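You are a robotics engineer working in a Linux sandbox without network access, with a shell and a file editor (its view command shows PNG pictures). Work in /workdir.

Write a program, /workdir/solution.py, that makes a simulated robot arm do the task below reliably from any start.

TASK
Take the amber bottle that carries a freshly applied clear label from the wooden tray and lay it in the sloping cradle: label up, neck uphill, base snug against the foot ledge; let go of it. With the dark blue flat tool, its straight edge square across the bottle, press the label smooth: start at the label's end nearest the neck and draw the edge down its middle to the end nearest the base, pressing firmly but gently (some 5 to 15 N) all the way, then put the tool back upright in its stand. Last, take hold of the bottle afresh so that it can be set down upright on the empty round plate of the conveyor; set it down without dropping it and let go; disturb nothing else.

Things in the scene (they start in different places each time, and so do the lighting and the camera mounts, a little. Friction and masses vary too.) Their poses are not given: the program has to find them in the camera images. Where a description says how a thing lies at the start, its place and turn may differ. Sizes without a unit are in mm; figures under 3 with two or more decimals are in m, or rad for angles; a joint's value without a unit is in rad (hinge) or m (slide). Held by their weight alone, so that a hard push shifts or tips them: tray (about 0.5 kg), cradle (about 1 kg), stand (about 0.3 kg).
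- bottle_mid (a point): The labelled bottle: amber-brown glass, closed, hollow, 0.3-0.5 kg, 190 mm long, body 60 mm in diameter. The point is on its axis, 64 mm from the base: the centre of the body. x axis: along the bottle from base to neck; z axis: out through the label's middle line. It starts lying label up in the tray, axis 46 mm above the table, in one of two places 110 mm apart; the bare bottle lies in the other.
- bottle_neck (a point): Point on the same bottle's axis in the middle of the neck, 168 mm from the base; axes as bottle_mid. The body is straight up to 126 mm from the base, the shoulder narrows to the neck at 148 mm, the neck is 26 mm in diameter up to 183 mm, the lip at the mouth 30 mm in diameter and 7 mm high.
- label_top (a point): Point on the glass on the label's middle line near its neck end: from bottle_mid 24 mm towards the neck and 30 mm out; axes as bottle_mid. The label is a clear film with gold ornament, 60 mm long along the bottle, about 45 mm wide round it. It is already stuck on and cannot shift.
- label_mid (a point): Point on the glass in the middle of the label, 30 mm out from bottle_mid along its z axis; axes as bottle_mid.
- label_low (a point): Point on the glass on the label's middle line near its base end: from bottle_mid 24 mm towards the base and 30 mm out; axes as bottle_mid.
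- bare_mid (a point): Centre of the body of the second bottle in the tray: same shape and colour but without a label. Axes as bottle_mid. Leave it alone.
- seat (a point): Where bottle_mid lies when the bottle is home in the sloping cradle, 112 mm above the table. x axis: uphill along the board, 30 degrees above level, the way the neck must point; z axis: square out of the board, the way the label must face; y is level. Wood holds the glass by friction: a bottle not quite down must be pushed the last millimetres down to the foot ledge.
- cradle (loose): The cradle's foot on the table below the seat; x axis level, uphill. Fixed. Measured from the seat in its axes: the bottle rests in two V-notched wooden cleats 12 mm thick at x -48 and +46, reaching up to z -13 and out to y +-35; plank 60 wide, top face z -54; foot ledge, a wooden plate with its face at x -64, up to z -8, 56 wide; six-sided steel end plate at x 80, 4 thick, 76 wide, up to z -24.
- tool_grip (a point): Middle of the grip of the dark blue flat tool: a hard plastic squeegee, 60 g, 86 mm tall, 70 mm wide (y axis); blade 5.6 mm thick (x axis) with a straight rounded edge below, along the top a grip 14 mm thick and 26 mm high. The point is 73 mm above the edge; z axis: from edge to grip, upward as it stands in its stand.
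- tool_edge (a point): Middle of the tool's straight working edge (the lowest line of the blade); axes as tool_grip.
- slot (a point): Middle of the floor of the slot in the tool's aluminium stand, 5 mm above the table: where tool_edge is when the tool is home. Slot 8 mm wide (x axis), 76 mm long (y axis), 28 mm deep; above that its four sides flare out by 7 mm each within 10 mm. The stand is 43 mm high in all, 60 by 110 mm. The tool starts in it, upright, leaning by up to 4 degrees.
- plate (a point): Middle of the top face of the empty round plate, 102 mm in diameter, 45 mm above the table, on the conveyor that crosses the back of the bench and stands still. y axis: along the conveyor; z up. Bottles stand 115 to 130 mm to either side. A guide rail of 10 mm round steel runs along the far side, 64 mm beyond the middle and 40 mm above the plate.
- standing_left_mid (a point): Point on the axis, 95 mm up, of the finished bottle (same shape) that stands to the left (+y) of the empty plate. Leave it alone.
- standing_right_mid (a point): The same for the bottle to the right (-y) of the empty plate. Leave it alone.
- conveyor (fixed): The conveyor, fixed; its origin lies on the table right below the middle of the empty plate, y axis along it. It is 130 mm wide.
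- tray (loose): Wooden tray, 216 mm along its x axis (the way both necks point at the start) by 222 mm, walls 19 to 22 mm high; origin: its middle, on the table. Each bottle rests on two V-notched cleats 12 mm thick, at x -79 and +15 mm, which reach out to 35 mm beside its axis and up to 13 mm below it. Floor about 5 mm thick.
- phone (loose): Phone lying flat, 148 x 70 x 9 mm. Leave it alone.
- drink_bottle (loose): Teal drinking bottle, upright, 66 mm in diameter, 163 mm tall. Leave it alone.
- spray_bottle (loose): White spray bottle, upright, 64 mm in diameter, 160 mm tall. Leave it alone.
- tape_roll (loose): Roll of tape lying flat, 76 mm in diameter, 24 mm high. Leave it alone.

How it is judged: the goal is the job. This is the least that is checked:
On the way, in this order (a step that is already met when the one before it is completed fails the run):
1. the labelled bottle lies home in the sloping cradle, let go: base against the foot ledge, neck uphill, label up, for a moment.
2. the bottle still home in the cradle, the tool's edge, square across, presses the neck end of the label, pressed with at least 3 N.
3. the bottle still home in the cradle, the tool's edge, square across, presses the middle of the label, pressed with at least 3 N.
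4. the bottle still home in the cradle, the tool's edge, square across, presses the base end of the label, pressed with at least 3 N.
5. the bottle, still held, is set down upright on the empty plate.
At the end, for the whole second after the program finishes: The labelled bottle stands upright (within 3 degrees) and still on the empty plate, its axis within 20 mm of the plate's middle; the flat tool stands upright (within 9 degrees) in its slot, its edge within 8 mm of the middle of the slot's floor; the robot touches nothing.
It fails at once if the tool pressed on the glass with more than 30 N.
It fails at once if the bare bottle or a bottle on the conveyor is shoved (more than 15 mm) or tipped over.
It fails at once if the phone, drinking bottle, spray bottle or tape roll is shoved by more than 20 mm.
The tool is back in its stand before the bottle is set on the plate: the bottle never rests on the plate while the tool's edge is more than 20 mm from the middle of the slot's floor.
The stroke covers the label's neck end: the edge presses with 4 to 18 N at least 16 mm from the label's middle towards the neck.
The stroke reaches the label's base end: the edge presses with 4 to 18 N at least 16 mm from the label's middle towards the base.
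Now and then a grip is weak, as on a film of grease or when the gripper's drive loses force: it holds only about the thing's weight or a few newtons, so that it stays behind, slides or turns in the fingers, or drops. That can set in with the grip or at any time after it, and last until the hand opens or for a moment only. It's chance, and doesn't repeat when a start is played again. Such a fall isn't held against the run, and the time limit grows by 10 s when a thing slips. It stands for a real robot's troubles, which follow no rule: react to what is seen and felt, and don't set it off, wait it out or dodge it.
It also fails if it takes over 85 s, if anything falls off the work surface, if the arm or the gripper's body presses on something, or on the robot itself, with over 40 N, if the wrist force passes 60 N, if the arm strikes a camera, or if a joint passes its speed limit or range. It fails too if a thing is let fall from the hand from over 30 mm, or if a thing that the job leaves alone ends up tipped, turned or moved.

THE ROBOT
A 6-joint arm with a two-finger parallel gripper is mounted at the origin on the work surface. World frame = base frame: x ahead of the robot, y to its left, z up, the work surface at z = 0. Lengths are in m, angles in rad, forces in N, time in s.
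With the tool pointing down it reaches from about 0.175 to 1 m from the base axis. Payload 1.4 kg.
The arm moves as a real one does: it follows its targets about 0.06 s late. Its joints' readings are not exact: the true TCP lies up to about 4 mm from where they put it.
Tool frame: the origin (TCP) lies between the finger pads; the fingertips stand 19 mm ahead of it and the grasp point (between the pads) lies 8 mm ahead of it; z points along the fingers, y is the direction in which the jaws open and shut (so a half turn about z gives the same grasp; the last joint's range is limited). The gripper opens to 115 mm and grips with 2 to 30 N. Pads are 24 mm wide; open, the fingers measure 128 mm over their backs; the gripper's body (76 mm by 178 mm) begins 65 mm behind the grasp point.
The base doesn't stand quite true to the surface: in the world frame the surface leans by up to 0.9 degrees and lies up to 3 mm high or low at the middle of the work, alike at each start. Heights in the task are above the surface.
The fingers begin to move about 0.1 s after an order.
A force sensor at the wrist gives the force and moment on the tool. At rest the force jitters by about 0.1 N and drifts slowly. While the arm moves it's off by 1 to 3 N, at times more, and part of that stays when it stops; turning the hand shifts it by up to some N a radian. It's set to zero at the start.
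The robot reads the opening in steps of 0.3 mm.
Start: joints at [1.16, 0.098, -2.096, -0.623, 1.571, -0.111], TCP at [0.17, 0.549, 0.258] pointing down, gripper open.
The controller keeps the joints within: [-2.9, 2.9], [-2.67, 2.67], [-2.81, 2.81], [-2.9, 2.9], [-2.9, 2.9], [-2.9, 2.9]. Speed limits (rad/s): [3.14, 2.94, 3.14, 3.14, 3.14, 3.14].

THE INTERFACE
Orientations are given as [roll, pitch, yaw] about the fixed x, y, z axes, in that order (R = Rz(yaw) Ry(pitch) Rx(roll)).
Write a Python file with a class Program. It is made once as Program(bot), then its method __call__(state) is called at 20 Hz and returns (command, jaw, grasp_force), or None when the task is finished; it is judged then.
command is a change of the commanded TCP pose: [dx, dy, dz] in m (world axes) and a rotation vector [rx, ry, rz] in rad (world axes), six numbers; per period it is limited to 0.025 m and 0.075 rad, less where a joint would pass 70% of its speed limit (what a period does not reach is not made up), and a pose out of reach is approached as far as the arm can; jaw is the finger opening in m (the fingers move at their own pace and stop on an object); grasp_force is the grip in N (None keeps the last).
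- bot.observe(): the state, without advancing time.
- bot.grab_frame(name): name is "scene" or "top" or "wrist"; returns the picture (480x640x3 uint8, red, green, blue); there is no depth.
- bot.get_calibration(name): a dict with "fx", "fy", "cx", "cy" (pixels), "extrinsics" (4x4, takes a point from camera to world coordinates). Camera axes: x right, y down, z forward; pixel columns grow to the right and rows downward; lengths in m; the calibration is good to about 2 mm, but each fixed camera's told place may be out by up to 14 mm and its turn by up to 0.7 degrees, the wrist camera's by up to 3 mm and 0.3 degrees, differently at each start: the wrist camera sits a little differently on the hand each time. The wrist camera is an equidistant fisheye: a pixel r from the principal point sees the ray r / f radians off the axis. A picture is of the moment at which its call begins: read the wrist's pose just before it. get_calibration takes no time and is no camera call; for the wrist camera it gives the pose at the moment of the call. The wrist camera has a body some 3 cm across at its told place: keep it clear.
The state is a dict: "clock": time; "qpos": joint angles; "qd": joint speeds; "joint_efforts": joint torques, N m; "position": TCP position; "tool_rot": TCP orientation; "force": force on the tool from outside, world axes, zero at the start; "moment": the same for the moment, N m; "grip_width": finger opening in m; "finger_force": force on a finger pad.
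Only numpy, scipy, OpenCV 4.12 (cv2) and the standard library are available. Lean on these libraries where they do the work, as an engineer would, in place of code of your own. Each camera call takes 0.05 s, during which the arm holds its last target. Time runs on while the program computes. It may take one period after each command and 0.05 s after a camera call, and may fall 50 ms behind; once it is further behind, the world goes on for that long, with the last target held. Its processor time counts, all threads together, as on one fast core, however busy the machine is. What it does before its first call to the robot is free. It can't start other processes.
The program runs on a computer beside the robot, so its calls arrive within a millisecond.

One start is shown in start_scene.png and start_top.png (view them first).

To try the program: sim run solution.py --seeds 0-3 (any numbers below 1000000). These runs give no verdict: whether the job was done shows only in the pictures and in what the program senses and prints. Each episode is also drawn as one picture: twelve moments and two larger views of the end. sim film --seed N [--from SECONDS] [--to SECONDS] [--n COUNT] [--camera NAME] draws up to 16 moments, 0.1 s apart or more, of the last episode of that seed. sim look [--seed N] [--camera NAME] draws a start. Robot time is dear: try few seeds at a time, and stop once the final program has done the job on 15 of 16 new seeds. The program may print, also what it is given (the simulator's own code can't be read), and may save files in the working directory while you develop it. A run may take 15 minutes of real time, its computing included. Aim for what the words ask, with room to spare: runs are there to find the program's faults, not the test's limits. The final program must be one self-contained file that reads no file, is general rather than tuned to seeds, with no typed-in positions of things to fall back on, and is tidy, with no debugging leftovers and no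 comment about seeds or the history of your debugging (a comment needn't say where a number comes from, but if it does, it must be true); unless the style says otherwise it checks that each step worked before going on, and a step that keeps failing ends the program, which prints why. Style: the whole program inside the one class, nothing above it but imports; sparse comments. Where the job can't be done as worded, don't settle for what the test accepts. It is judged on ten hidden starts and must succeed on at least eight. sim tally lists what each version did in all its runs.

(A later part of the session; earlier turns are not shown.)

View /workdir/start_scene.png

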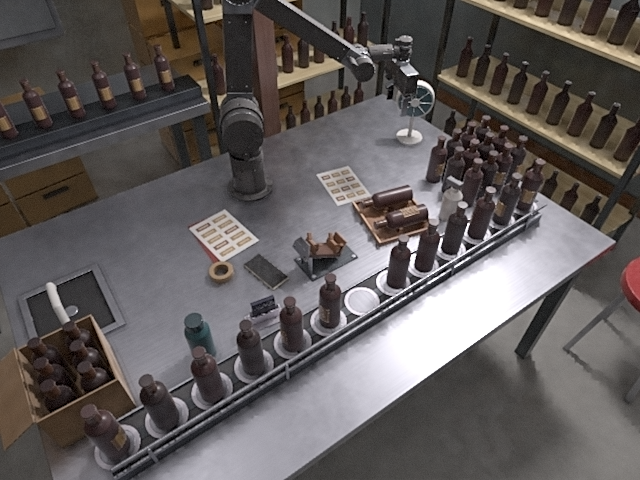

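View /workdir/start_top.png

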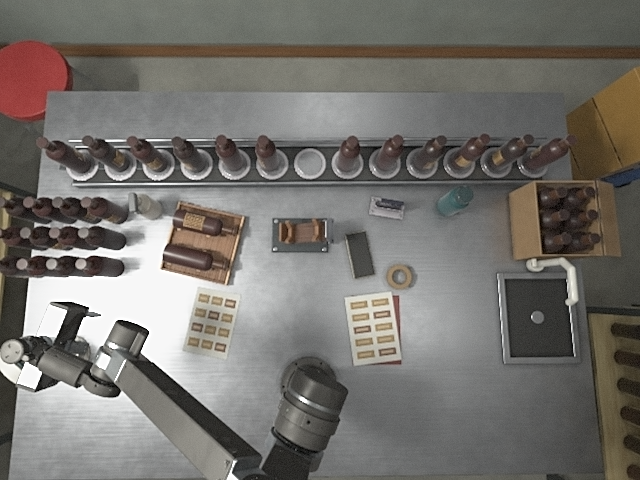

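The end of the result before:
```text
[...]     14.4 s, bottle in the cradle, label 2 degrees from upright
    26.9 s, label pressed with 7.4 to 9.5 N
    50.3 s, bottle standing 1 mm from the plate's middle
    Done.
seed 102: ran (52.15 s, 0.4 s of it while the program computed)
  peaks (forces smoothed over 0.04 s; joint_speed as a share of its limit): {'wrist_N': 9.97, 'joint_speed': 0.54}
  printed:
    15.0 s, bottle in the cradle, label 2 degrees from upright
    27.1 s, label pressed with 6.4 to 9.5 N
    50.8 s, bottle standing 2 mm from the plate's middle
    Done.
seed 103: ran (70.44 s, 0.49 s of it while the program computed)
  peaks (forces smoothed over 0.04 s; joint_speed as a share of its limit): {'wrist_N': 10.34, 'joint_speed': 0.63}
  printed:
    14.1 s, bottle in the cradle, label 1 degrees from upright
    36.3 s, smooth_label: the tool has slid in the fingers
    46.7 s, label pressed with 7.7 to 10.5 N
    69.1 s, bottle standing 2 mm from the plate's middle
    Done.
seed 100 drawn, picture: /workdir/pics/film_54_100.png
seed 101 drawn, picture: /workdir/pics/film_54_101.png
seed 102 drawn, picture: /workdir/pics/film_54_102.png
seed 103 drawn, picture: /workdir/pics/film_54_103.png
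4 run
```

```bash
cd /workdir && cat > ends.py <<'E'
import sys,glob,os,cv2,numpy as np
I=[]
for s in sys.argv[1:]:
    im=cv2.imread(max(glob.glob('pics/film_*_%s.png'%s),key=os.path.getmtime))[675:]
    cv2.putText(im,s,(10,430),0,1,(0,255,255),2); I.append(im)
cv2.imwrite('m.png',np.vstack([np.hstack(I[i:i+2]) for i in range(0,len(I),2)]))
E
python3 ends.py 100 101 102 103; sim tally | tail -2
```

View /workdir/m.png

```text
version 16, dev.py: 1 runs, on seeds 27; peak wrist force 10 N, highest fall 0 mm, largest shift of a thing to be left alone 3 mm
version 17, solution.py as it stands: 4 runs, on seeds 100-103; peak wrist force 10 N, highest fall 0 mm, largest shift of a thing to be left alone 3 mm
```

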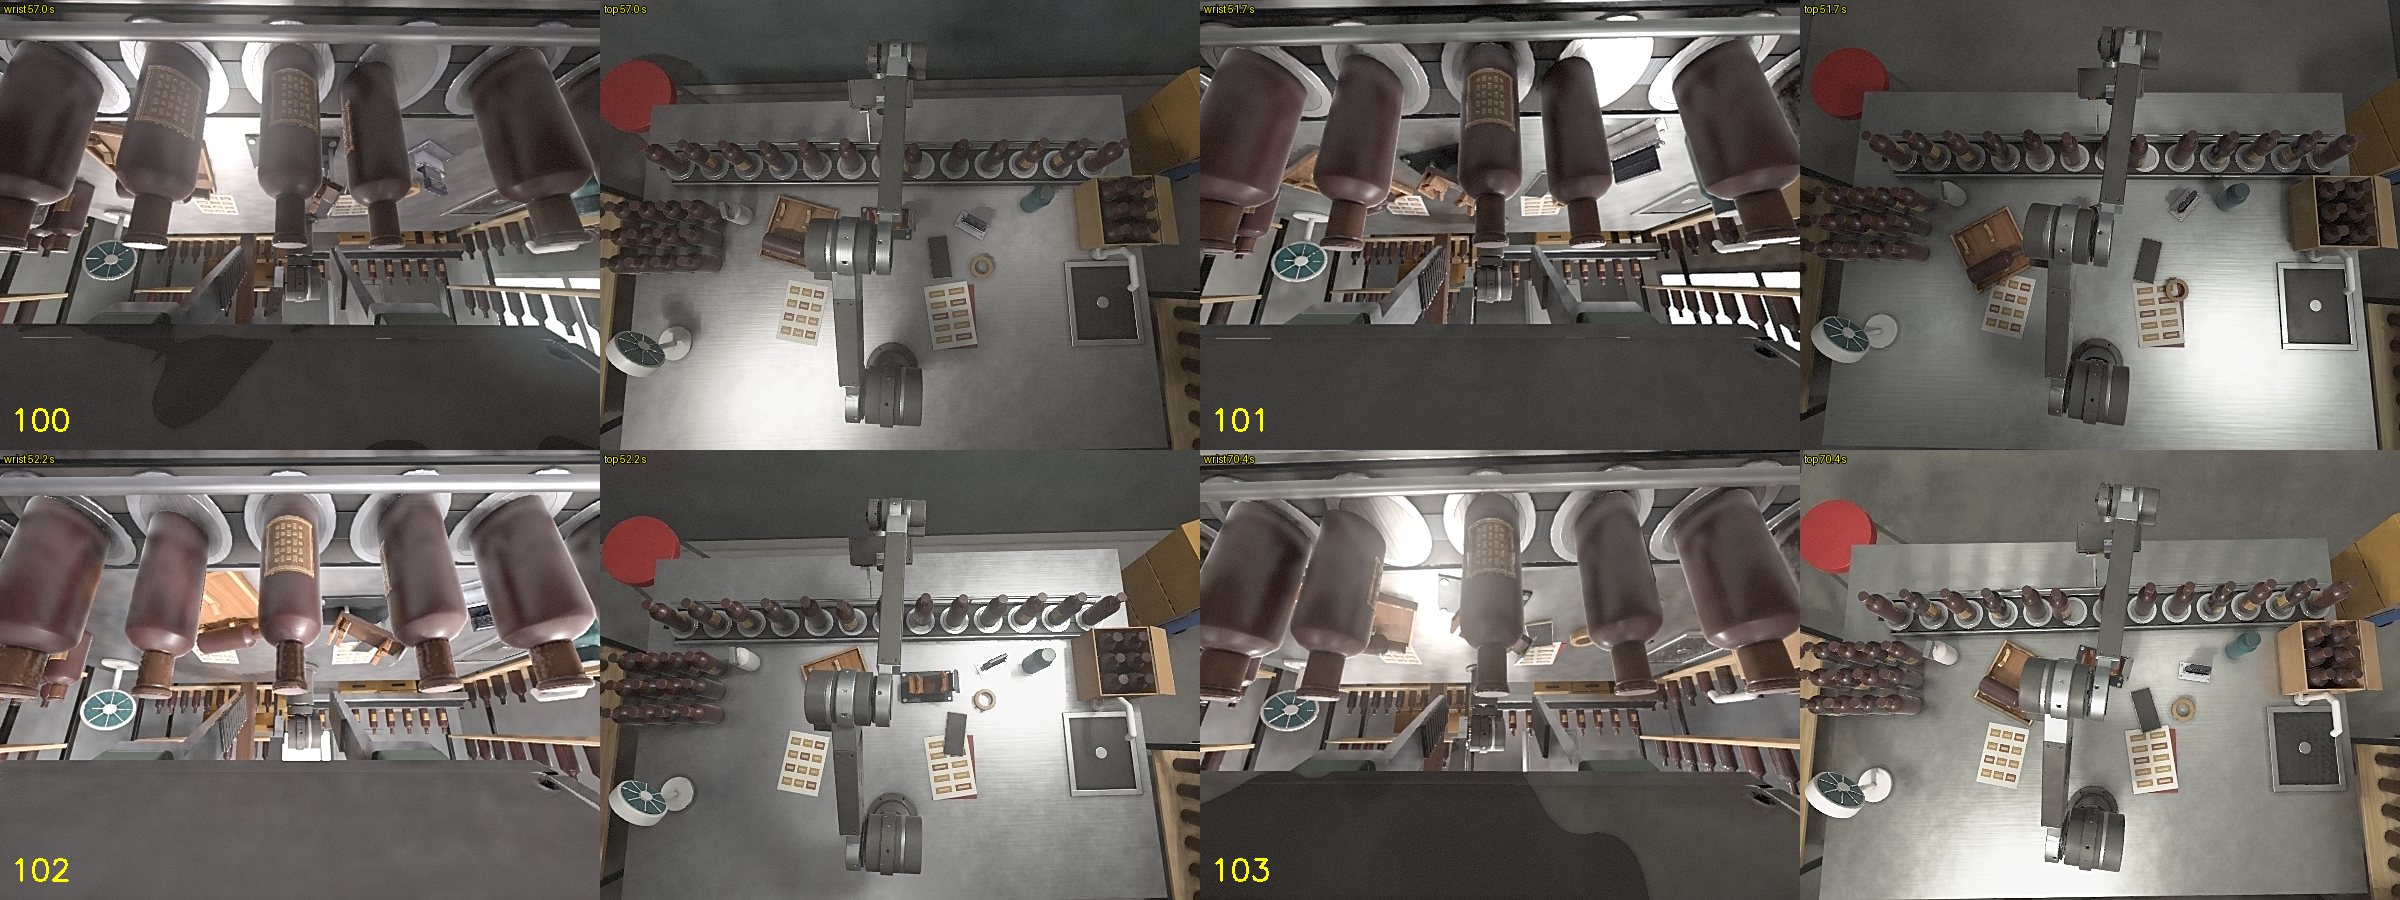

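```bash
cd /workdir && sim film --seed 103 --from 18.5 --to 36 --n 16 --camera wrist; sim run solution.py --seeds 104-109 | grep -v drawn
```

```text
picture: /workdir/pics/part_2_103.png
seed 104: ran (49.56 s, 0.46 s of it while the program computed)
  peaks (forces smoothed over 0.04 s; joint_speed as a share of its limit): {'wrist_N': 9.55, 'joint_speed': 0.57}
  printed:
    14.8 s, bottle in the cradle, label 0 degrees from upright
    26.0 s, label pressed with 6.3 to 9.5 N
    48.2 s, bottle standing 0 mm from the plate's middle
    Done.
seed 105: ran (51.81 s, 0.76 s of it while the program computed)
  peaks (forces smoothed over 0.04 s; joint_speed as a share of its limit): {'wrist_N': 9.83, 'joint_speed': 0.59}
  printed:
    15.7 s, bottle in the cradle, label 1 degrees from upright
    27.3 s, label pressed with 7.8 to 9.5 N
    50.4 s, bottle standing 1 mm from the plate's middle
    Done.
seed 106: ran (68.93 s, 0.58 s of it while the program computed)
  peaks (forces smoothed over 0.04 s; joint_speed as a share of its limit): {'wrist_N': 10.99, 'joint_speed': 0.62}
  printed:
    14.3 s, bottle in the cradle, label 2 degrees from upright
    34.7 s, smooth_label: the tool gave way under the pressure
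    45.0 s, label pressed with 7.7 to 9.7 N
    67.6 s, bottle standing 1 mm from the plate's middle
    Done.
seed 107: ran (49.85 s, 0.4 s of it while the program computed)
  peaks (forces smoothed over 0.04 s; joint_speed as a share of its limit): {'wrist_N': 10.1, 'joint_speed': 0.64}
  printed:
    14.4 s, bottle in the cradle, label 3 degrees from upright
    26.2 s, label pressed with 7.8 to 10.6 N
    48.5 s, bottle standing 0 mm from the plate's middle
    Done.
seed 108: ran (49.35 s, 0.35 s of it while the program computed)
  peaks (forces smoothed over 0.04 s; joint_speed as a share of its limit): {'wrist_N': 9.79, 'joint_speed': 0.59}
  printed:
    14.2 s, bottle in the cradle, label 2 degrees from upright
    25.4 s, label pressed with 7.7 to 9.4 N
    48.0 s, bottle standing 1 mm from the plate's middle
    Done.
seed 109: ran (49.93 s, 0.33 s of it while the program computed)
  peaks (forces smoothed over 0.04 s; joint_speed as a share of its limit): {'wrist_N': 9.41, 'joint_speed': 0.59}
  printed:
    14.7 s, bottle in the cradle, label 5 degrees from upright
    26.0 s, label pressed with 7.6 to 9.5 N
    48.6 s, bottle standing 0 mm from the plate's middle
    Done.
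6 run
```

View /workdir/pics/part_2_103.png

```bash
cd /workdir && sim run solution.py --seeds 110-115 | grep -v drawn; sim tally | tail -1
```

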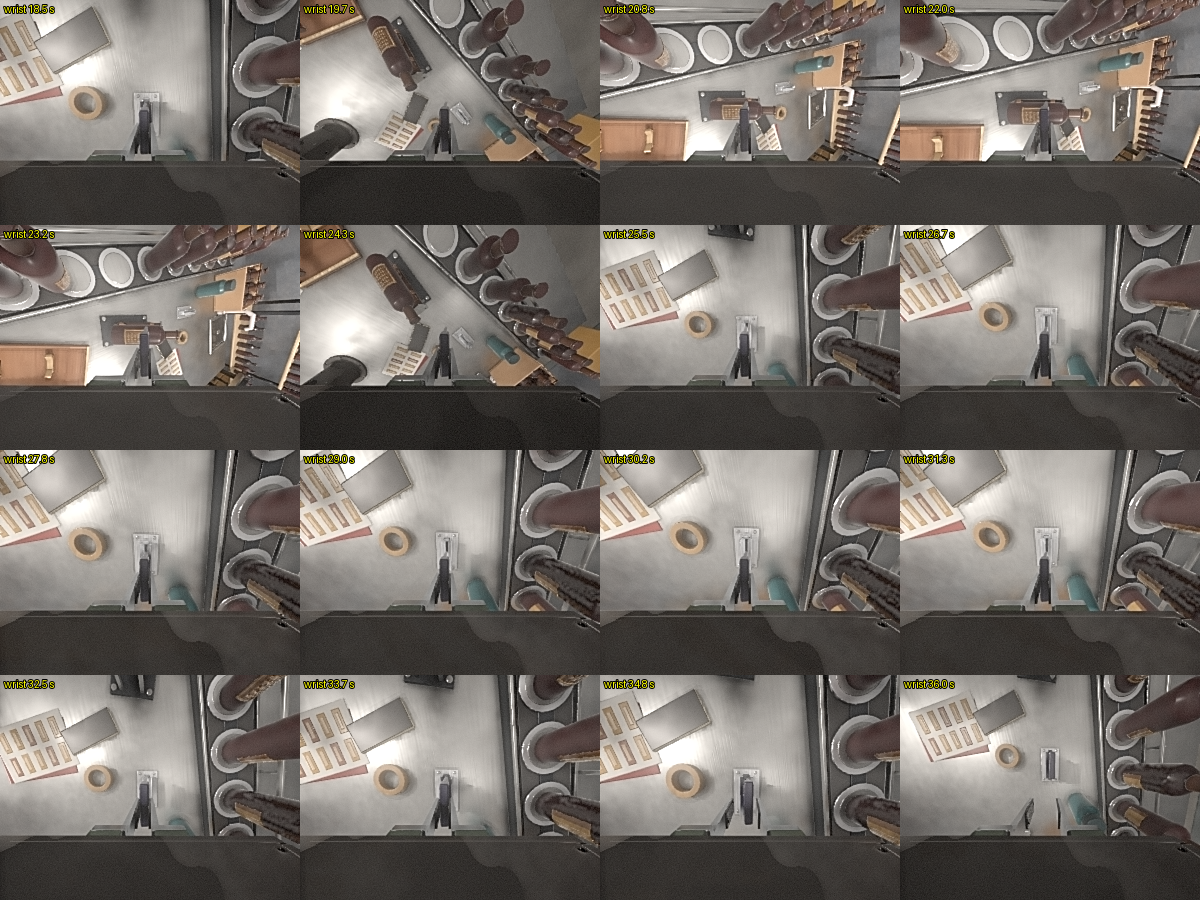

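```text
seed 110: ran (48.4 s, 0.35 s of it while the program computed)
  peaks (forces smoothed over 0.04 s; joint_speed as a share of its limit): {'wrist_N': 9.54, 'joint_speed': 0.64}
  printed:
    14.5 s, bottle in the cradle, label 3 degrees from upright
    25.2 s, label pressed with 7.4 to 9.7 N
    47.0 s, bottle standing 3 mm from the plate's middle
    Done.
seed 111: ran (49.99 s, 0.34 s of it while the program computed)
  peaks (forces smoothed over 0.04 s; joint_speed as a share of its limit): {'wrist_N': 9.34, 'joint_speed': 0.55}
  printed:
    14.9 s, bottle in the cradle, label 1 degrees from upright
    26.3 s, label pressed with 7.5 to 9.5 N
    48.6 s, bottle standing 1 mm from the plate's middle
    Done.
seed 112: ran (50.4 s, 0.35 s of it while the program computed)
  peaks (forces smoothed over 0.04 s; joint_speed as a share of its limit): {'wrist_N': 9.86, 'joint_speed': 0.59}
  printed:
    14.7 s, bottle in the cradle, label 2 degrees from upright
    26.5 s, label pressed with 7.5 to 9.7 N
    49.0 s, bottle standing 1 mm from the plate's middle
    Done.
seed 113: ran (52.46 s, 0.66 s of it while the program computed)
  peaks (forces smoothed over 0.04 s; joint_speed as a share of its limit): {'wrist_N': 9.83, 'joint_speed': 0.45}
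  printed:
    15.1 s, bottle in the cradle, label 3 degrees from upright
    27.5 s, label pressed with 7.8 to 9.6 N
    51.1 s, bottle standing 1 mm from the plate's middle
    Done.
seed 114: ran (50.94 s, 0.34 s of it while the program computed)
  peaks (forces smoothed over 0.04 s; joint_speed as a share of its limit): {'wrist_N': 9.77, 'joint_speed': 0.43}
  printed:
    14.2 s, bottle in the cradle, label 0 degrees from upright
    26.3 s, label pressed with 8.0 to 10.0 N
    49.6 s, bottle standing 1 mm from the plate's middle
    Done.
seed 115: ran (71.5 s, 0.55 s of it while the program computed)
  peaks (forces smoothed over 0.04 s; joint_speed as a share of its limit): {'wrist_N': 10.79, 'joint_speed': 0.58}
  printed:
    14.8 s, bottle in the cradle, label 3 degrees from upright
    37.2 s, smooth_label: the tool has slid in the fingers
    47.5 s, label pressed with 7.7 to 10.3 N
    70.2 s, bottle standing 1 mm from the plate's middle
    Done.
6 run
version 17, solution.py as it stands: 16 runs, on seeds 100-115; peak wrist force 11 N, highest fall 0 mm, largest shift of a thing to be left alone 5 mm
```

```bash
cd /workdir && python3 ends.py 104 105 106 107 108 109 110 111 112 113 114 115 && python3 - <<'E'
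import cv2
im=cv2.imread('m.png'); cv2.imwrite('e1.png',im[:1350]); cv2.imwrite('e2.png',im[1350:])
E
sim film --seed 103 --from 18.4 --to 25.9 --n 4 --camera wrist; sim film --seed 115 --from 19.6 --to 27.5 --n 4 --camera wrist; sim film --seed 106 --from 22 --to 25 --n 4 --camera wrist
```

View /workdir/e1.png

View /workdir/e2.png

```text
picture: /workdir/pics/part_3_103.png
picture: /workdir/pics/part_4_115.png
picture: /workdir/pics/part_5_106.png
```

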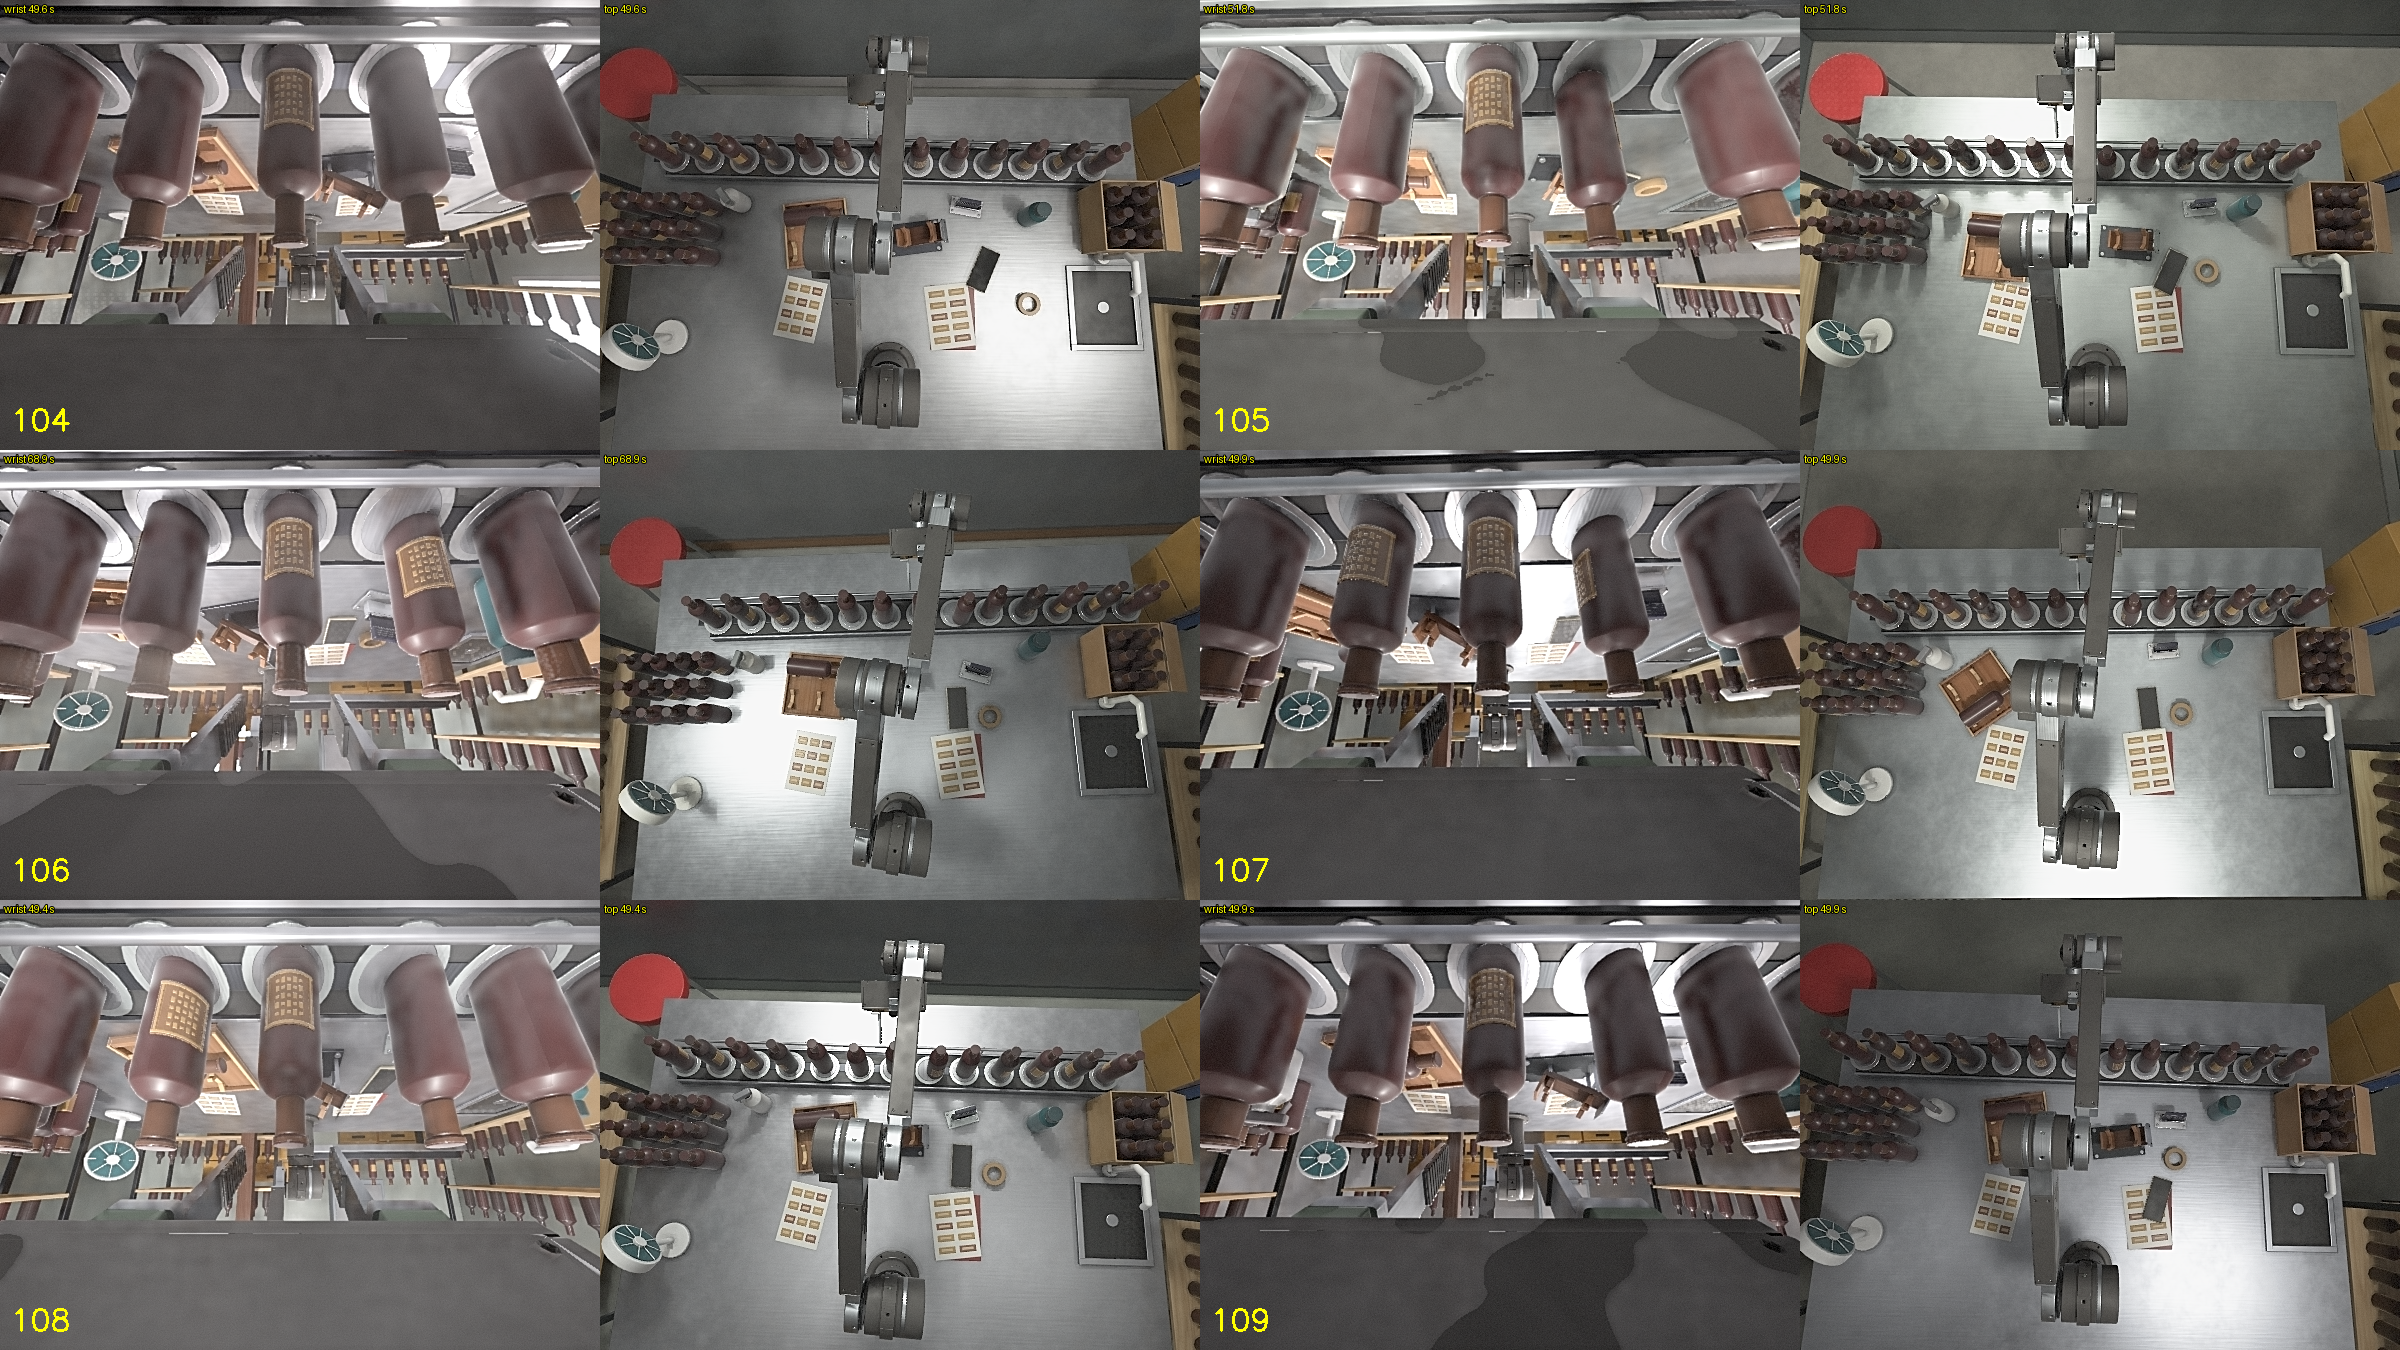

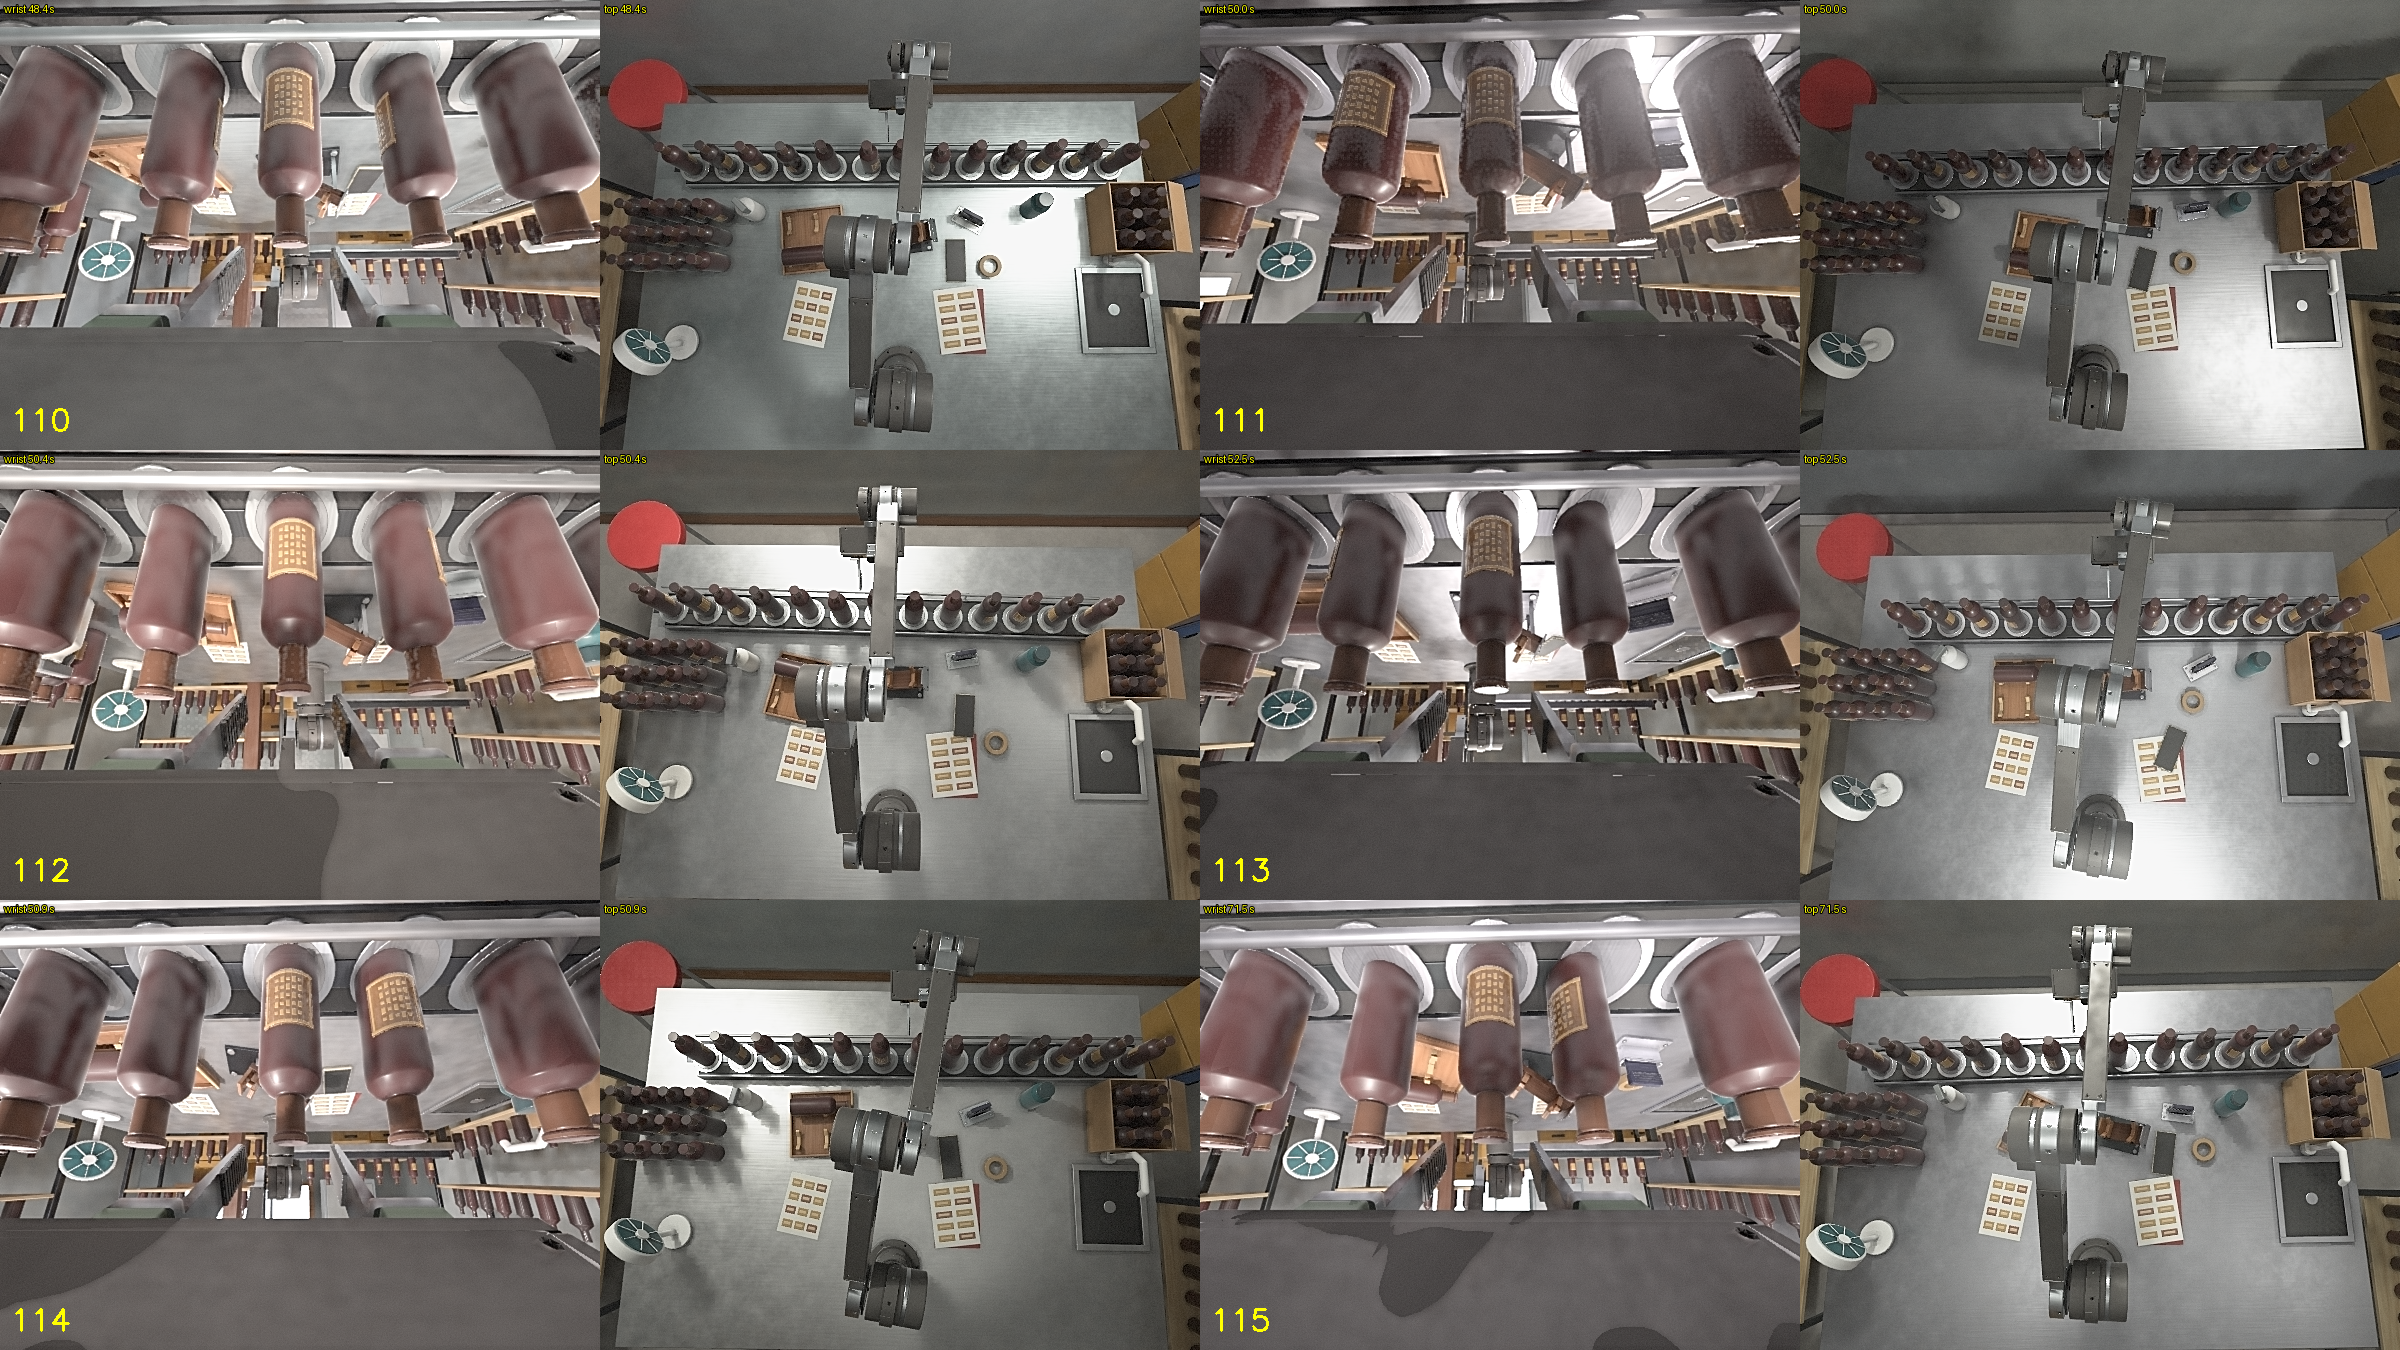

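```bash
cd /workdir && python3 - <<'E'
import cv2,numpy as np
R=[]
for f in ('part_3_103','part_4_115','part_5_106'):
    im=cv2.imread('pics/%s.png'%f); h,w=im.shape[:2]; n=4 if w>3*h else 2; tw=w//n; th=h//(4//n)
    T=[im[r*th:(r+1)*th,c*tw:(c+1)*tw] for r in range(4//n) for c in range(n)]
    R.append(np.hstack([cv2.resize(t[int(.3*th):int(.75*th),int(.33*tw):int(.67*tw)],(420,420),interpolation=cv2.INTER_CUBIC) for t in T]))
cv2.imwrite('m.png',np.vstack(R))
E
head -12 solution.py; grep -n "#" solution.py; wc -l solution.py
```

View /workdir/m.png

```text
import cv2
import numpy as np
from collections import Counter
from itertools import product
from types import SimpleNamespace
from scipy.optimize import least_squares
from scipy.spatial.transform import Rotation


class Program:
    """Lays the labelled bottle in the cradle, smooths its label and stands it on the conveyor.

48:    # ---- the job ----
165:        # A bottle that has rolled takes several grips to turn label up.
210:        # The cradle slides easily: touch the ledge lightly, then keep the load upright.
243:        # An empty slot is dark too, but not blue.
288:        # Label and tool are seen by the same camera, so its own error cancels.
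402:    # ---- grasping ----
414:        # The pads centre the bottle, so any sideways offset is the camera's error.
547:    # ---- motion ----
569:        # Smoothing over about one sway of the arm keeps it from overshooting.
625:    # ---- geometry ----
677:    # ---- what the things look like ----
729:    # ---- vision ----
867:                # The rim mirrors its surroundings: take any sharp edge with glass on its inner side only.
949 solution.py
```

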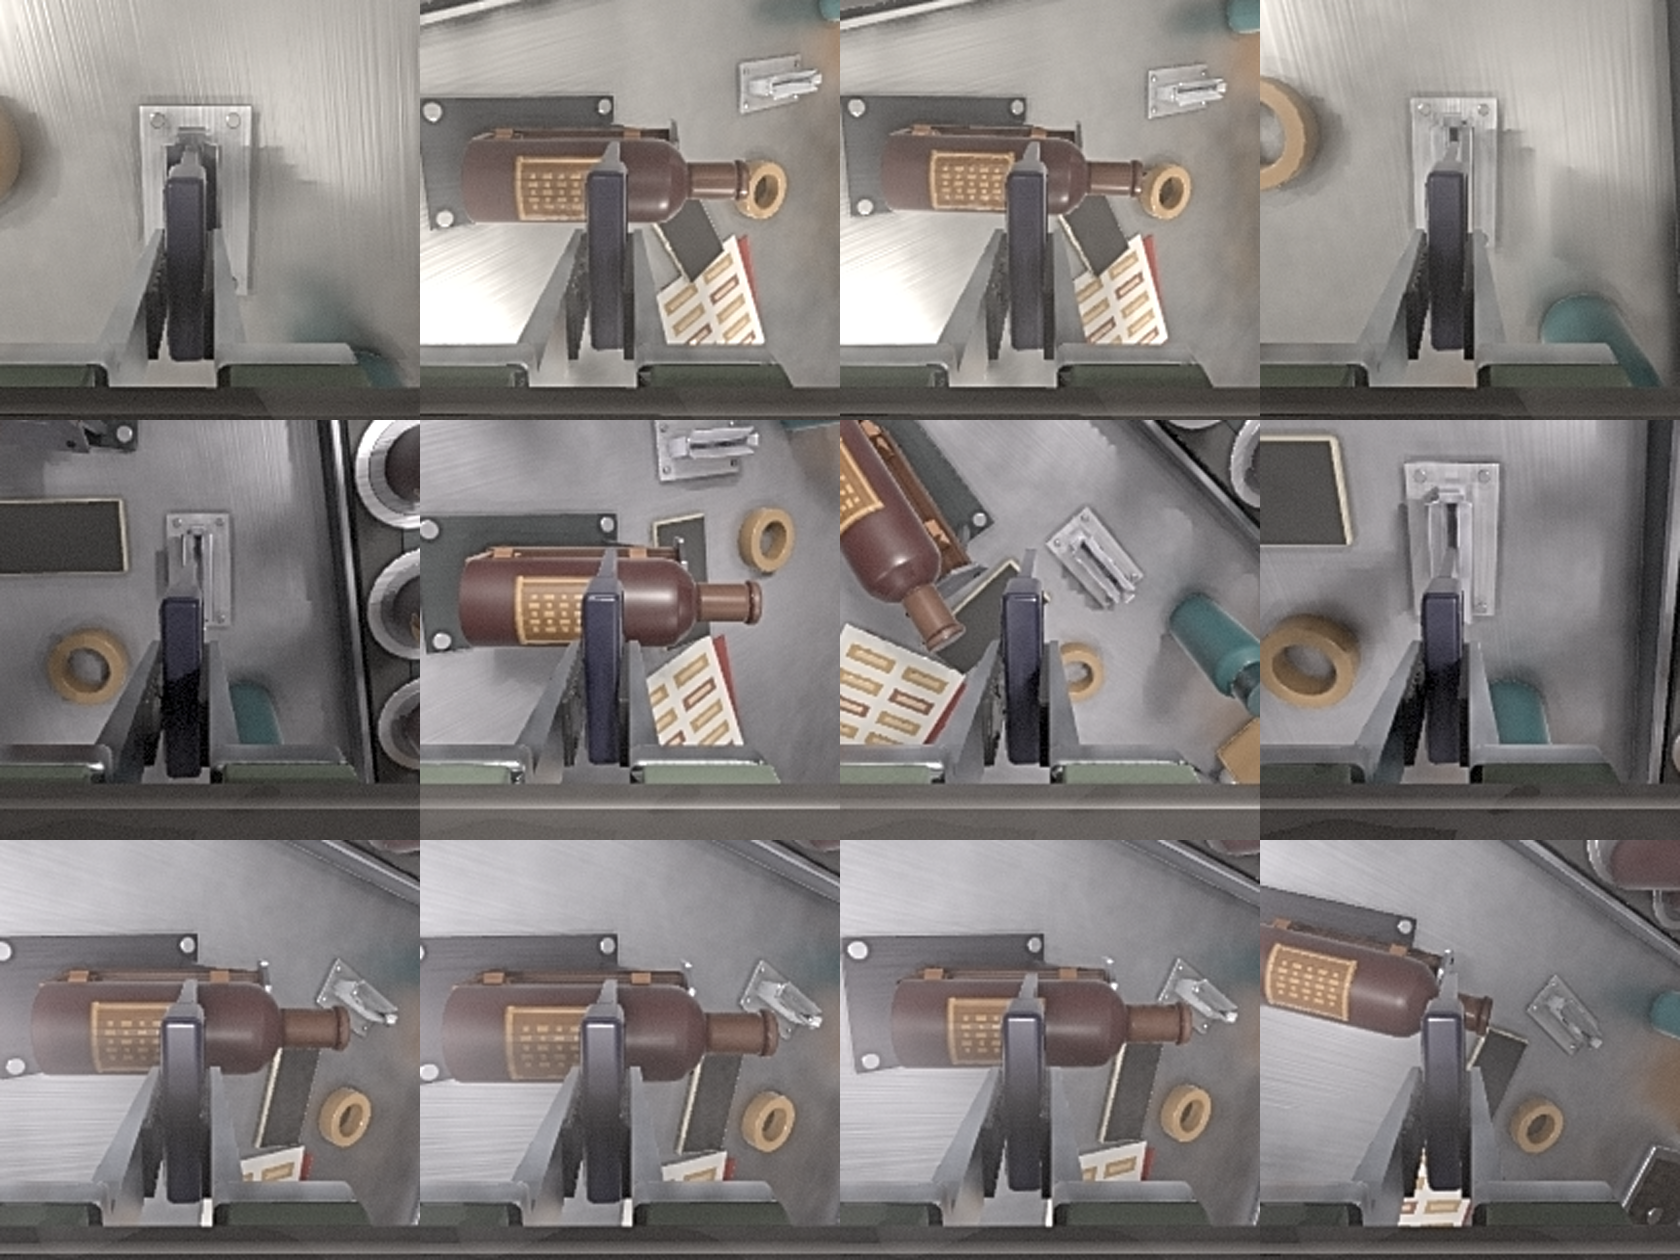

